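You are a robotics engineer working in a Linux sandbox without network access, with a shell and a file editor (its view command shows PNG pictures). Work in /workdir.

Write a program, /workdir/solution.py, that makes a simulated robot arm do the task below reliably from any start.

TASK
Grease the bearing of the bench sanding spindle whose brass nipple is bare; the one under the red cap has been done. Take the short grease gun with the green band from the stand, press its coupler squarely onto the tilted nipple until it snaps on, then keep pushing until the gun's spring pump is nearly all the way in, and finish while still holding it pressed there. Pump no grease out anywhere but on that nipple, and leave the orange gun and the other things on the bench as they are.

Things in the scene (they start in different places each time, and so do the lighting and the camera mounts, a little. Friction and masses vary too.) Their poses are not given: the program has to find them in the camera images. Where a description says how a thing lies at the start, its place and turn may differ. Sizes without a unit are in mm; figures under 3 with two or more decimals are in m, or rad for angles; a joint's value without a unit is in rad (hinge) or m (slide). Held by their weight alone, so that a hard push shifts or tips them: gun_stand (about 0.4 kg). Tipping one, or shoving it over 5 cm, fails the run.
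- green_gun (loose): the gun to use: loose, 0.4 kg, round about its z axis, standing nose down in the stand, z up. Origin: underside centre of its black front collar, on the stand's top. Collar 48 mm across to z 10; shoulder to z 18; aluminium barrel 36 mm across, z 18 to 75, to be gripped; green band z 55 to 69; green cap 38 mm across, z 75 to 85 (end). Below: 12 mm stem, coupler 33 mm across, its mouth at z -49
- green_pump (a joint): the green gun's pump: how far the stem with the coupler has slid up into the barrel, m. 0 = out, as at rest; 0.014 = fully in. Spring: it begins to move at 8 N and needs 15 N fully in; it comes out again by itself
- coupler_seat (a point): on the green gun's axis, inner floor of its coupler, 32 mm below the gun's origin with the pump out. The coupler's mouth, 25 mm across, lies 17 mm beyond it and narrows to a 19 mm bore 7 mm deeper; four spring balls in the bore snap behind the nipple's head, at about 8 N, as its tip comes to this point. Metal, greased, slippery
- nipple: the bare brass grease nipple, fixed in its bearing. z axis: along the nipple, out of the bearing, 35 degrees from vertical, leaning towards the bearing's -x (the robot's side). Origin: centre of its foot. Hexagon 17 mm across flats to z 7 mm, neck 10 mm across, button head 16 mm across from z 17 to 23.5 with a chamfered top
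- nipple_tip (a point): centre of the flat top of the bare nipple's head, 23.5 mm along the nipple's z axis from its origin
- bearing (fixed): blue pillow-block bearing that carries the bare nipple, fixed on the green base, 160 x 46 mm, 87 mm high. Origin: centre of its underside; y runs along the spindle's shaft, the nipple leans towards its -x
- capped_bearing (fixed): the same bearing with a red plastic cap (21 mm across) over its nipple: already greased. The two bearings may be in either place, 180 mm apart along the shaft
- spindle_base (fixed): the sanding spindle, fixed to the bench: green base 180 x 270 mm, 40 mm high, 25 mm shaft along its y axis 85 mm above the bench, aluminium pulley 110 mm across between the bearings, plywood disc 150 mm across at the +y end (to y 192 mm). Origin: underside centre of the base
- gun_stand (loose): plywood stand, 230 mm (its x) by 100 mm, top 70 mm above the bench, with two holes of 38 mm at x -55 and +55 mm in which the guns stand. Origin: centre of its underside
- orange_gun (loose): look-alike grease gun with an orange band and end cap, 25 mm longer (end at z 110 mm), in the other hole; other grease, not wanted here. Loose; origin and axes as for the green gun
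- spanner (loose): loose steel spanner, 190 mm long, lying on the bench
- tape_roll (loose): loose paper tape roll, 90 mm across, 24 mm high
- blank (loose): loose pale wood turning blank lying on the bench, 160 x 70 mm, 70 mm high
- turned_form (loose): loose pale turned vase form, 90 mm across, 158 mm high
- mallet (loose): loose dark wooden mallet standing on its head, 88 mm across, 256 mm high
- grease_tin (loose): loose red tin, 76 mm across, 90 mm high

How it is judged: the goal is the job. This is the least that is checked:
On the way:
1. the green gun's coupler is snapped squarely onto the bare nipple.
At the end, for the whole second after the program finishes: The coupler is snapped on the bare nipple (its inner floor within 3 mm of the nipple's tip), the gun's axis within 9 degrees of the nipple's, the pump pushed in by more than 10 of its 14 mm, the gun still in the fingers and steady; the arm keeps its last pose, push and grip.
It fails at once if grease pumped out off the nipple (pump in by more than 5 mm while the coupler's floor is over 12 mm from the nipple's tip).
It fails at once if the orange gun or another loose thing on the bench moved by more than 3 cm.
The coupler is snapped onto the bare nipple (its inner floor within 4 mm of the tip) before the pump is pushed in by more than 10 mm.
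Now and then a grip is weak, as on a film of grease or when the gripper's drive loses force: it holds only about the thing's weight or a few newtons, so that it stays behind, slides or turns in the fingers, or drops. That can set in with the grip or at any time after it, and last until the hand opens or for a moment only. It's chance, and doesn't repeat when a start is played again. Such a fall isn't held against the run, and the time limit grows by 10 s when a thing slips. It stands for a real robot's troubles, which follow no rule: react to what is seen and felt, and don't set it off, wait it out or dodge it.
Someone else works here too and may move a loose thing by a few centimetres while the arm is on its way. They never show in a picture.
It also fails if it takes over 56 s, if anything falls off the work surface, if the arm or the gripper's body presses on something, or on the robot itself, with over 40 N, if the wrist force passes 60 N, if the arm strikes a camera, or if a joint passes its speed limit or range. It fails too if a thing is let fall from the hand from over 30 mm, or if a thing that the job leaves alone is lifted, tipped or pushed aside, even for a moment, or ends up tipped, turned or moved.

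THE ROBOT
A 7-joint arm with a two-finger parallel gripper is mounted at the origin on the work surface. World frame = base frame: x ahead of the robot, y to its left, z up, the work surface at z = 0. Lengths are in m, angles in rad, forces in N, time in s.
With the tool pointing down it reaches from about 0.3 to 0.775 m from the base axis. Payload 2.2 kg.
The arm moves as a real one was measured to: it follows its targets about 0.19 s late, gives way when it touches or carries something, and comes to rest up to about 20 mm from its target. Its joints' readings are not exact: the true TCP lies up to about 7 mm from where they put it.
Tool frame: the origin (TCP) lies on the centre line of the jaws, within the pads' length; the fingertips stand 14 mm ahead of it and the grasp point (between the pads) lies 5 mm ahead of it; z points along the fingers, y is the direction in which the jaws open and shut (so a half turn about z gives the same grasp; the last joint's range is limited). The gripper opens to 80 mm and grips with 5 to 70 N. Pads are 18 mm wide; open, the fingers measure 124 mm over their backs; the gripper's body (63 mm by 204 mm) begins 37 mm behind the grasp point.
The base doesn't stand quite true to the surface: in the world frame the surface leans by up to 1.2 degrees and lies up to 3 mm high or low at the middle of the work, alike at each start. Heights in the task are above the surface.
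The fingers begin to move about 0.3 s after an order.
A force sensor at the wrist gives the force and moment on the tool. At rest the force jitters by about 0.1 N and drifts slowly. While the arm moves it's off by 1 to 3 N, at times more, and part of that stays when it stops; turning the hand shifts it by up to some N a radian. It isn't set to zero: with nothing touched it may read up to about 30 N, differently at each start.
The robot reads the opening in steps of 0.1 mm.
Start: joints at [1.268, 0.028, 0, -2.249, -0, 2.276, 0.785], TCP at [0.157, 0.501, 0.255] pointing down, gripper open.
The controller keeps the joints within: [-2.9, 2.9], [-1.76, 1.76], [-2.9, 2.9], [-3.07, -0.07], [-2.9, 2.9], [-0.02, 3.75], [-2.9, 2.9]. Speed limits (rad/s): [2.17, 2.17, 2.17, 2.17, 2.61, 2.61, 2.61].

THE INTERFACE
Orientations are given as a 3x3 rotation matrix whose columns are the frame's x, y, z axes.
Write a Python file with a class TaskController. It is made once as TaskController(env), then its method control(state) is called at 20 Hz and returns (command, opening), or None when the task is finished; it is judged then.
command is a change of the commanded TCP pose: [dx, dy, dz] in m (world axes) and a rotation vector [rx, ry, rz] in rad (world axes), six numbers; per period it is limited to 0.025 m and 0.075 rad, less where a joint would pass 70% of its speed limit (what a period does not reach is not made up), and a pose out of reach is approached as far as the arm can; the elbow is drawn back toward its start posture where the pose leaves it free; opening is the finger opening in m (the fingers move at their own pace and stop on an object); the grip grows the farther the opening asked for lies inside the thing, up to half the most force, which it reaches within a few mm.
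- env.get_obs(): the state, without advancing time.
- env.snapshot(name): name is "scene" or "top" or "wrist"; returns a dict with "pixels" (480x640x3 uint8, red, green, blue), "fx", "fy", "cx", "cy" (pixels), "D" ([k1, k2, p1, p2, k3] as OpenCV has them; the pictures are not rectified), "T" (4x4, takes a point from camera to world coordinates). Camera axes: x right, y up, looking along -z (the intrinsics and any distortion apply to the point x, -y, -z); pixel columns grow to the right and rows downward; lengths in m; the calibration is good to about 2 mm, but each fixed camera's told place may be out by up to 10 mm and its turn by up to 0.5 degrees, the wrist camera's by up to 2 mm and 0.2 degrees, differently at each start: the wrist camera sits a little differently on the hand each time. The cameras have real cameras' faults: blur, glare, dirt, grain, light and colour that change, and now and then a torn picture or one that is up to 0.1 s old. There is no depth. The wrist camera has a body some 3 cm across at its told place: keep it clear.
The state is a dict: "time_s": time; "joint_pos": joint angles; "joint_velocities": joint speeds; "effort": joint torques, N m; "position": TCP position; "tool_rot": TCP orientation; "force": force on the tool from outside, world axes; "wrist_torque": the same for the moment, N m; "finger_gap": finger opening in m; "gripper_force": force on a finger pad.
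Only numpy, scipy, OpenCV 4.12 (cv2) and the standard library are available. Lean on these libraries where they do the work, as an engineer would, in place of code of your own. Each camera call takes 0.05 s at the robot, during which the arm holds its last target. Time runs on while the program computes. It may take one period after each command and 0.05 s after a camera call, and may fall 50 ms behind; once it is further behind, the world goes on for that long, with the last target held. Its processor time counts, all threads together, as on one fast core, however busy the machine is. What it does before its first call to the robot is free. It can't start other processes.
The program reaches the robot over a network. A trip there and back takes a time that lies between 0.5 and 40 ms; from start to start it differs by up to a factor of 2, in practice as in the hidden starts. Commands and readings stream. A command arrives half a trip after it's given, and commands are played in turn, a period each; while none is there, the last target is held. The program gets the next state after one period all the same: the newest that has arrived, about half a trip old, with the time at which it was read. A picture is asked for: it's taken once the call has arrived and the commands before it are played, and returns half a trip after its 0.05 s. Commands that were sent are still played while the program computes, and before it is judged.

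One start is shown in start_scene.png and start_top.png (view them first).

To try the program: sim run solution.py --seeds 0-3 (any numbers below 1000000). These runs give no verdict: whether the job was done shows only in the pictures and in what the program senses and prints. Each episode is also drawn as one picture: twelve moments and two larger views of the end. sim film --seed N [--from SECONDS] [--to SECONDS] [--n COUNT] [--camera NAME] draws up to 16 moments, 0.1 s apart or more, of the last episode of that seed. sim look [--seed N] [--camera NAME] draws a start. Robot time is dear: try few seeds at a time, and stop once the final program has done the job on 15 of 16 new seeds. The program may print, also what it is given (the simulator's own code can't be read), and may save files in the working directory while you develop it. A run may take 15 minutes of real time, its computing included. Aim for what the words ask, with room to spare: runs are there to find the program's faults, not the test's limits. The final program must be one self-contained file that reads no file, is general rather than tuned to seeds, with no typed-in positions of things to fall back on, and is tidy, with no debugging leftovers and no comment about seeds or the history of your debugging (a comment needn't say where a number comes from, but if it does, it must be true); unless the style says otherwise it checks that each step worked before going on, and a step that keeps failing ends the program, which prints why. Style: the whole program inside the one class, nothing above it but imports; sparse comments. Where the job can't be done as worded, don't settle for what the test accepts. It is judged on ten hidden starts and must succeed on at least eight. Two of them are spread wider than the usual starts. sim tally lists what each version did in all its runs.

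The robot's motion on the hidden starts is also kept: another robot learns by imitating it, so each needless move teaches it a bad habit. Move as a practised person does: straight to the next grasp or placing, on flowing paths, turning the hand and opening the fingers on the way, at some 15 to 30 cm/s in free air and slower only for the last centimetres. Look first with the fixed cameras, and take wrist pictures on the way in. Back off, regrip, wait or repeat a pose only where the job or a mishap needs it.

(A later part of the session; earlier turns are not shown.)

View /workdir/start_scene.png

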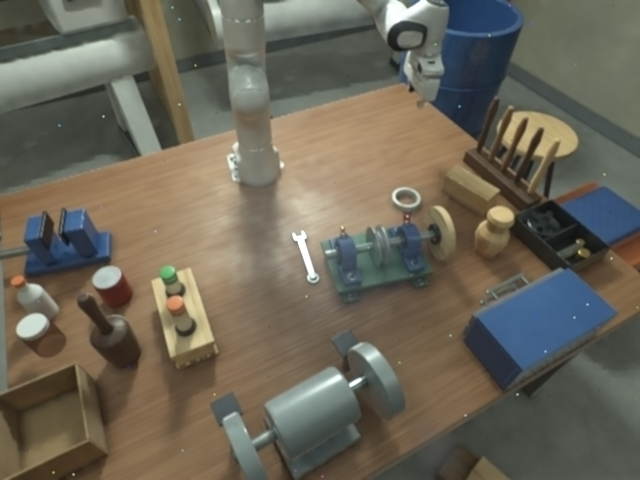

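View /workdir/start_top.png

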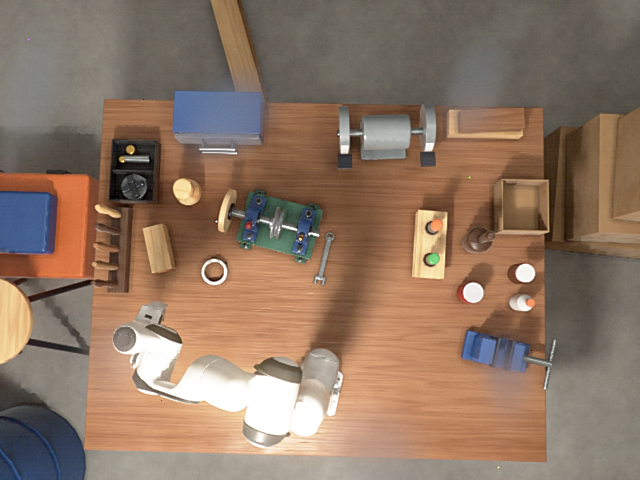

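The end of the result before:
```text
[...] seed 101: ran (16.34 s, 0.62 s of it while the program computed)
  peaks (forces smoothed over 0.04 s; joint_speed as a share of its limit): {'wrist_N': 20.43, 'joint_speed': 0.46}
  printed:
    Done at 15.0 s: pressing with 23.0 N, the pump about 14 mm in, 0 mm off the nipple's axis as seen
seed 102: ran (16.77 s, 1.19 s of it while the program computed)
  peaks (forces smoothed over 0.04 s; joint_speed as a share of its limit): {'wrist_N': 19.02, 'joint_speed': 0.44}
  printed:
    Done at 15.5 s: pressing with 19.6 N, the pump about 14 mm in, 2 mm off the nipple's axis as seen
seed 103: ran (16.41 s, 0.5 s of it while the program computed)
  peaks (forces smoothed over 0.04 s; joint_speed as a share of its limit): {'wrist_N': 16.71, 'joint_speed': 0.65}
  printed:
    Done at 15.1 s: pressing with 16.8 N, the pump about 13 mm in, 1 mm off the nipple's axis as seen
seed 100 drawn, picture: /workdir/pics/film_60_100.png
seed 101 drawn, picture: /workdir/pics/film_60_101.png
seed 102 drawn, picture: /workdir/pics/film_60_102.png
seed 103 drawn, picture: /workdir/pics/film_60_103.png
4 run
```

```bash
cd /workdir && cat > ends.py <<'E'
import cv2,sys,glob,numpy as np
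ims=[]
for s in sys.argv[1:]:
    f=sorted(glob.glob(f'pics/film_*_{s}.png'),key=lambda p:int(p.split('_')[1]))[-1]
    im=cv2.imread(f)[675:];im=np.hstack([im[60:420,110:500],cv2.resize(im[90:330,700:1150],None,fx=1.5,fy=1.5)]);cv2.putText(im,s,(5,25),0,.8,(0,255,255),2);ims.append(im)
cv2.imwrite('a.png',np.vstack([np.hstack(ims[i:i+2]) for i in range(0,len(ims),2)]))
E
python3 ends.py 100 101 102 103
```

View /workdir/a.png

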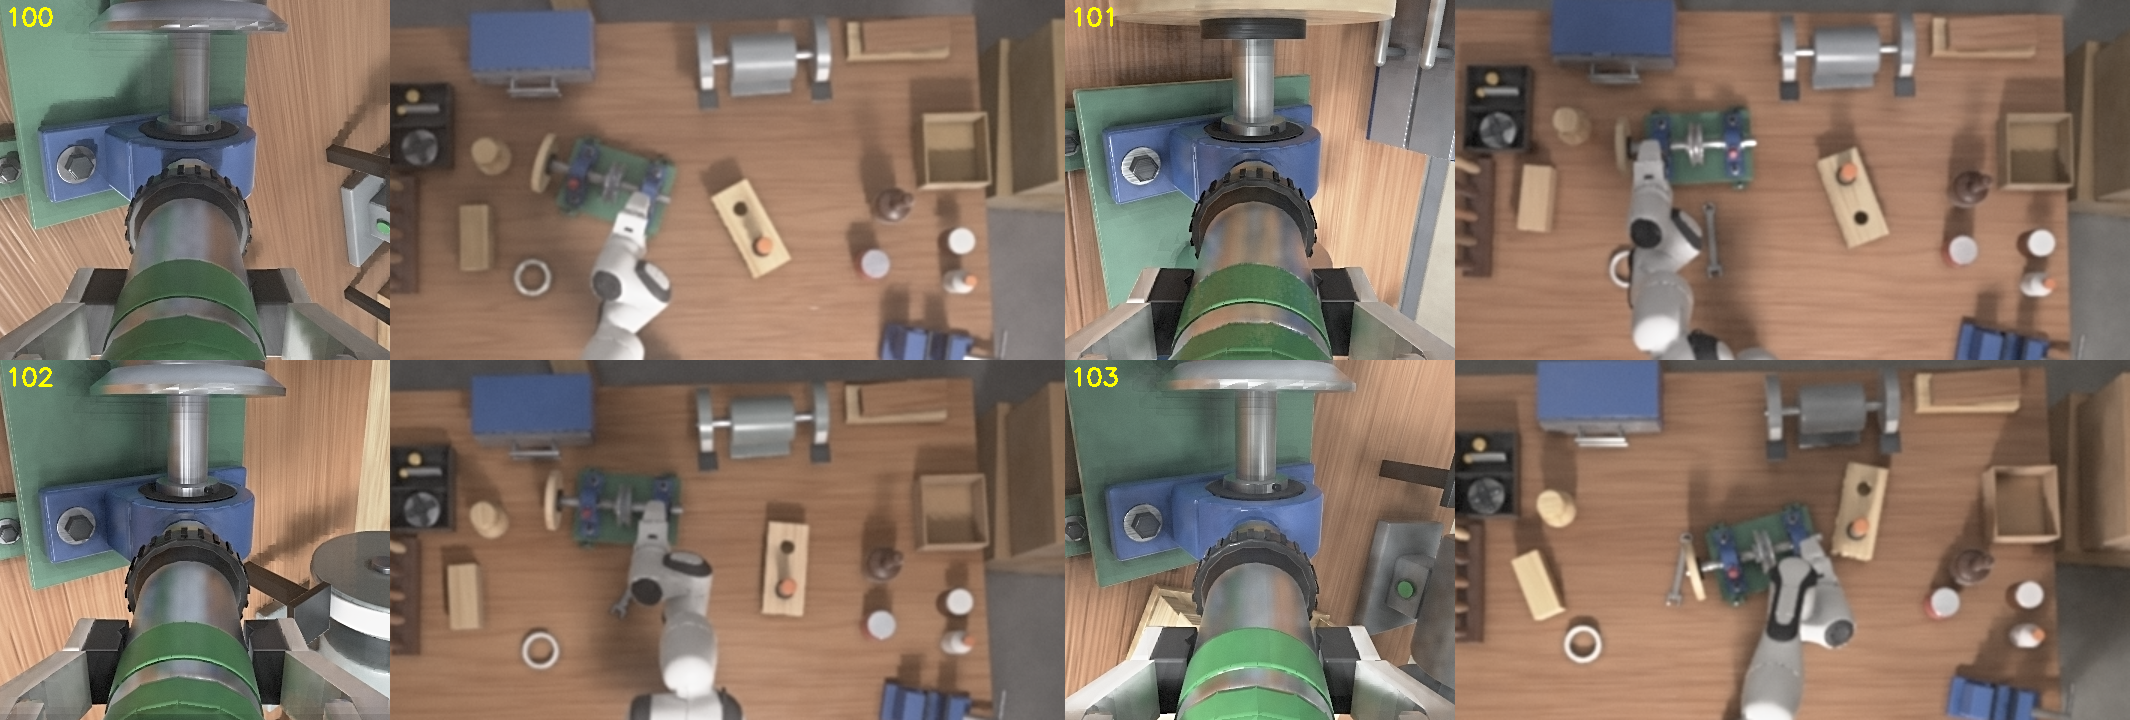

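```bash
cd /workdir && sim run solution.py --seeds 104-109 | grep -v drawn; python3 ends.py 104 105 106 107 108 109
```

View /workdir/a.png

```text
seed 104: ran (16.21 s, 1.1 s of it while the program computed)
  peaks (forces smoothed over 0.04 s; joint_speed as a share of its limit): {'wrist_N': 12.71, 'joint_speed': 0.49}
  printed:
    Done at 14.9 s: pressing with 16.0 N, the pump about 13 mm in, 1 mm off the nipple's axis as seen
seed 105: ran (17.17 s, 0.5 s of it while the program computed)
  peaks (forces smoothed over 0.04 s; joint_speed as a share of its limit): {'wrist_N': 17.47, 'joint_speed': 0.44}
  printed:
    Done at 15.9 s: pressing with 20.5 N, the pump about 14 mm in, 1 mm off the nipple's axis as seen
seed 106: ran (16.12 s, 0.5 s of it while the program computed)
  peaks (forces smoothed over 0.04 s; joint_speed as a share of its limit): {'wrist_N': 17.49, 'joint_speed': 0.51}
  printed:
    Done at 14.8 s: pressing with 20.4 N, the pump about 14 mm in, 0 mm off the nipple's axis as seen
seed 107: ran (15.37 s, 0.46 s of it while the program computed)
  peaks (forces smoothed over 0.04 s; joint_speed as a share of its limit): {'wrist_N': 12.03, 'joint_speed': 0.33}
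  printed:
    Done at 14.1 s: pressing with 15.8 N, the pump about 13 mm in, 1 mm off the nipple's axis as seen
seed 108: ran (15.51 s, 0.92 s of it while the program computed)
  peaks (forces smoothed over 0.04 s; joint_speed as a share of its limit): {'wrist_N': 12.6, 'joint_speed': 0.45}
  printed:
    Done at 14.2 s: pressing with 15.5 N, the pump about 13 mm in, 1 mm off the nipple's axis as seen
seed 109: ran (16.95 s, 0.72 s of it while the program computed)
  peaks (forces smoothed over 0.04 s; joint_speed as a share of its limit): {'wrist_N': 12.04, 'joint_speed': 0.51}
  printed:
    Done at 15.6 s: pressing with 15.6 N, the pump about 13 mm in, 2 mm off the nipple's axis as seen
6 run
```

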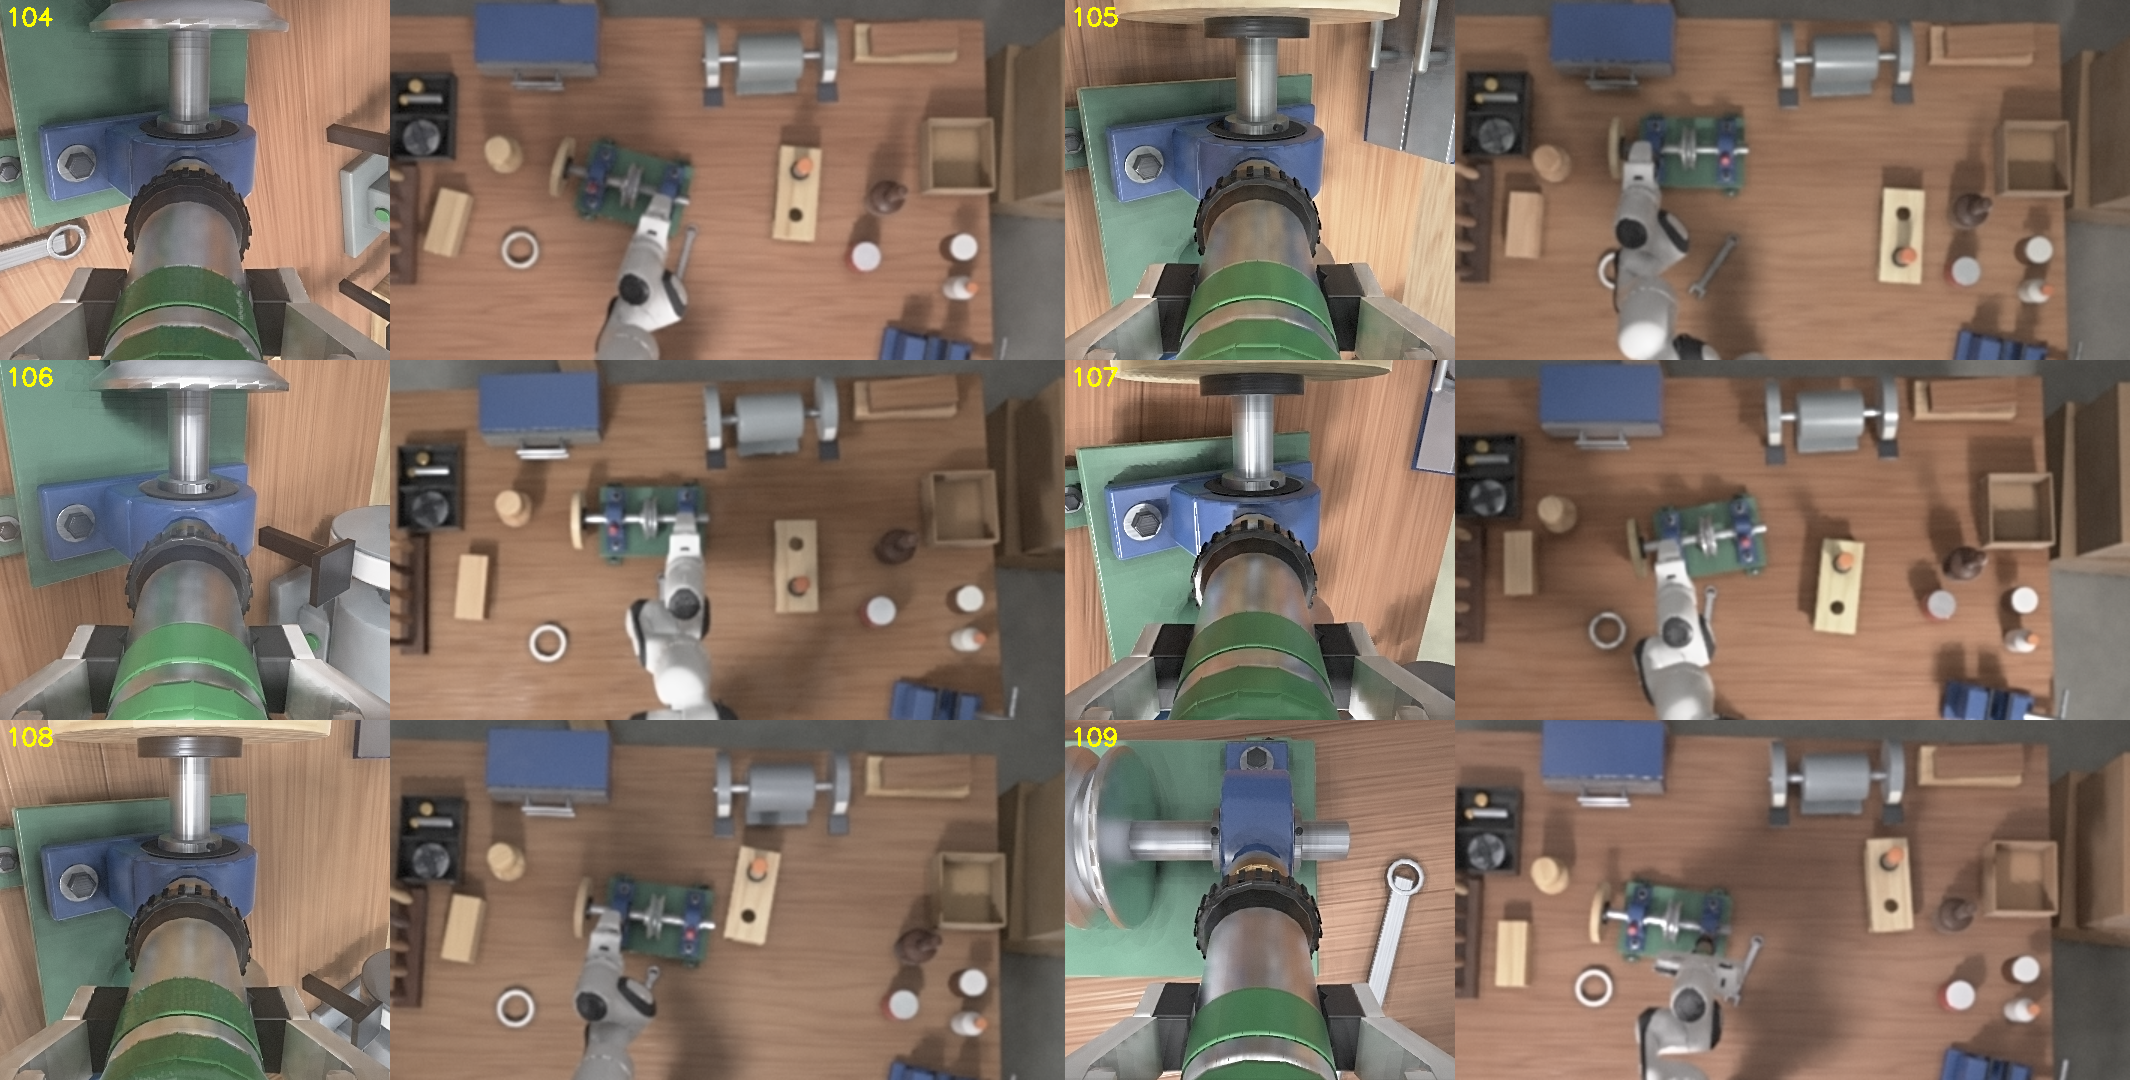

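```bash
cd /workdir && sim run solution.py --seeds 110-115 | grep -v drawn; python3 ends.py 110 111 112 113 114 115; sim tally | tail -9
```

View /workdir/a.png

```text
seed 110: ran (17.05 s, 0.38 s of it while the program computed)
  peaks (forces smoothed over 0.04 s; joint_speed as a share of its limit): {'wrist_N': 22.32, 'joint_speed': 0.55}
  printed:
    Done at 15.7 s: pressing with 24.8 N, the pump about 14 mm in, 2 mm off the nipple's axis as seen
seed 111: ran (16.24 s, 0.43 s of it while the program computed)
  peaks (forces smoothed over 0.04 s; joint_speed as a share of its limit): {'wrist_N': 16.47, 'joint_speed': 0.39}
  printed:
    Done at 14.9 s: pressing with 15.8 N, the pump about 14 mm in, 1 mm off the nipple's axis as seen
seed 112: ran (16.37 s, 0.43 s of it while the program computed)
  peaks (forces smoothed over 0.04 s; joint_speed as a share of its limit): {'wrist_N': 29.14, 'joint_speed': 0.52}
  printed:
    Done at 15.1 s: pressing with 15.9 N, the pump about 12 mm in, 2 mm off the nipple's axis as seen
seed 113: ran (16.78 s, 0.72 s of it while the program computed)
  peaks (forces smoothed over 0.04 s; joint_speed as a share of its limit): {'wrist_N': 12.98, 'joint_speed': 0.43}
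  printed:
    Done at 15.5 s: pressing with 15.6 N, the pump about 13 mm in, 1 mm off the nipple's axis as seen
seed 114: ran (16.32 s, 0.78 s of it while the program computed)
  peaks (forces smoothed over 0.04 s; joint_speed as a share of its limit): {'wrist_N': 19.61, 'joint_speed': 0.42}
  printed:
    Done at 15.0 s: pressing with 21.5 N, the pump about 14 mm in, 2 mm off the nipple's axis as seen
seed 115: ran (16.74 s, 0.35 s of it while the program computed)
  peaks (forces smoothed over 0.04 s; joint_speed as a share of its limit): {'wrist_N': 18.91, 'joint_speed': 0.51}
  printed:
    Done at 15.4 s: pressing with 15.9 N, the pump about 13 mm in, 0 mm off the nipple's axis as seen
6 run
version 10, dev.py: 4 runs, on seeds 3,10-12; peak wrist force 38 N, highest fall 0 mm, largest shift of a thing to be left alone 1 mm
version 11, dev.py: 8 runs, on seeds 13-20; peak wrist force 24 N, highest fall 0 mm, largest shift of a thing to be left alone 2 mm
version 12, dev.py: 1 runs, on seeds 14; peak wrist force 13 N, highest fall 0 mm, largest shift of a thing to be left alone 0 mm
version 13, dev.py: 1 runs, on seeds 14; peak wrist force 14 N, highest fall 0 mm, largest shift of a thing to be left alone 2 mm
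version 14, dev.py: 1 runs, on seeds 18; peak wrist force 32 N, highest fall 0 mm, largest shift of a thing to be left alone 0 mm
version 15, dev.py: 1 runs, on seeds 16; peak wrist force 21 N, highest fall 0 mm, largest shift of a thing to be left alone 1 mm
version 16, dev.py: 1 runs, on seeds 19; peak wrist force 13 N, highest fall 0 mm, largest shift of a thing to be left alone 0 mm
version 17, dev.py: 1 runs, on seeds 15; peak wrist force 20 N, highest fall 0 mm, largest shift of a thing to be left alone 2 mm
version 18, solution.py as it stands: 16 runs, on seeds 100-115; peak wrist force 29 N, highest fall 0 mm, largest shift of a thing to be left alone 2 mm
```

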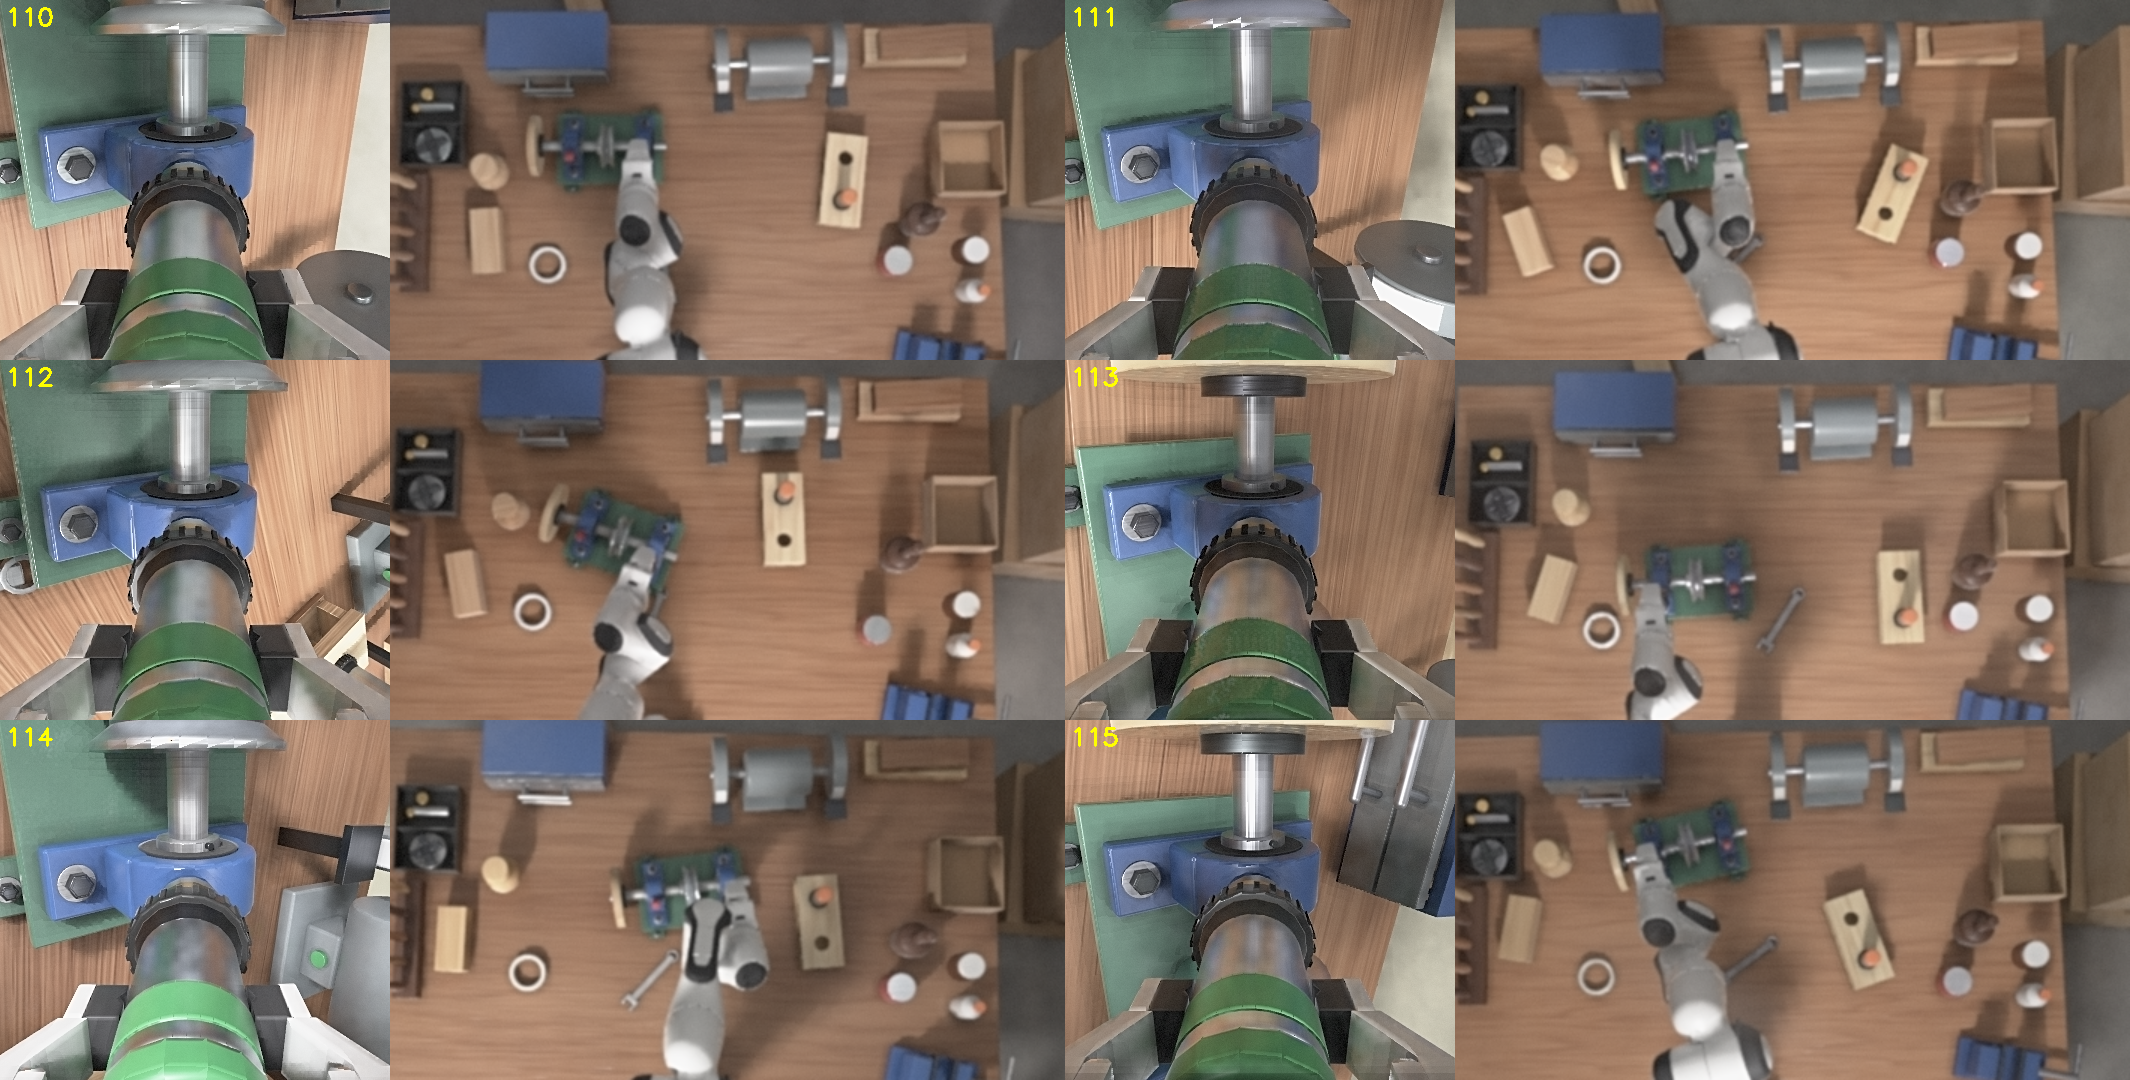

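```bash
cd /workdir && python3 - <<'E'
import cv2,glob,numpy as np
f=sorted(glob.glob('pics/film_*_113.png'))[-1];im=cv2.imread(f)
a=cv2.resize(im[675+190:675+290,790:930],None,fx=6,fy=6,interpolation=cv2.INTER_CUBIC)
b=cv2.resize(im[70:170,120:260],None,fx=6,fy=6,interpolation=cv2.INTER_CUBIC)
cv2.imwrite('a.png',np.hstack([a,b]))
E
sim film --seed 113 --from 10 --to 12.5 --n 6 --camera wrist
```

View /workdir/a.png

```text
picture: /workdir/pics/part_1_113.png
```

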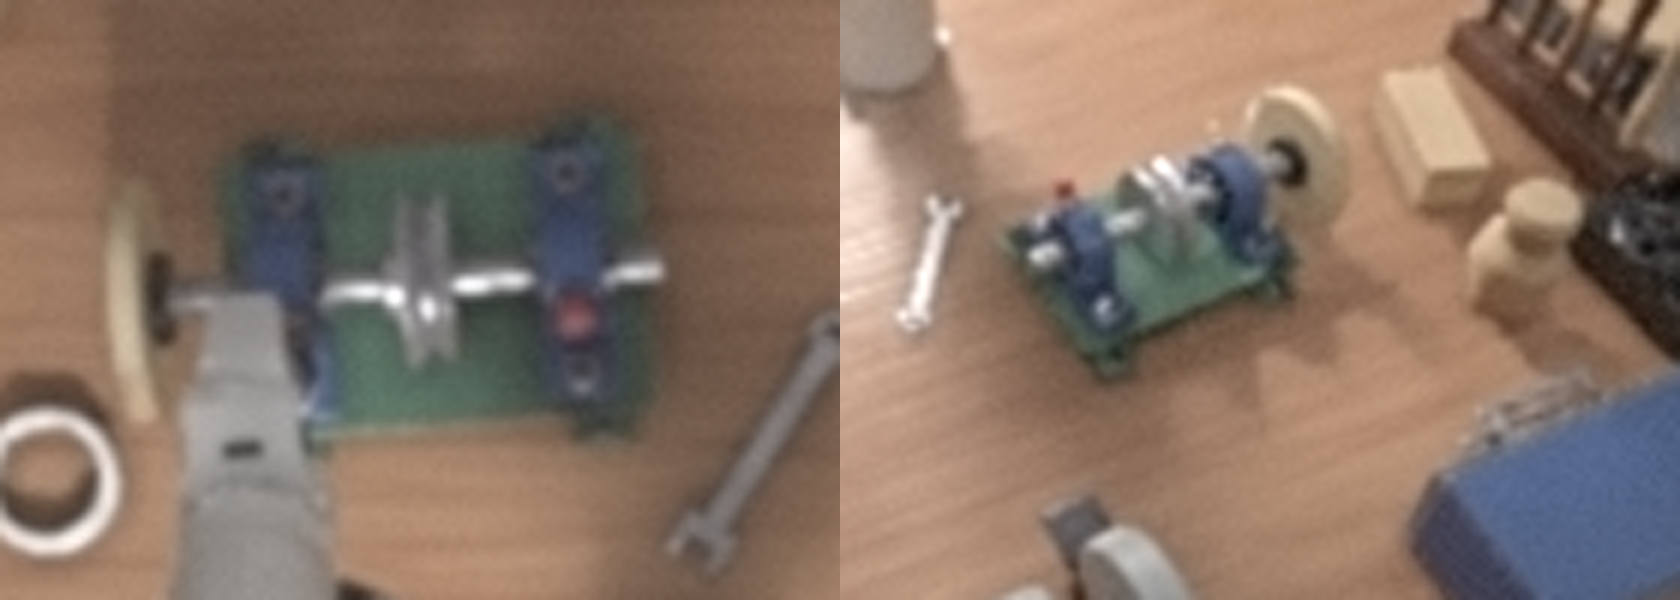

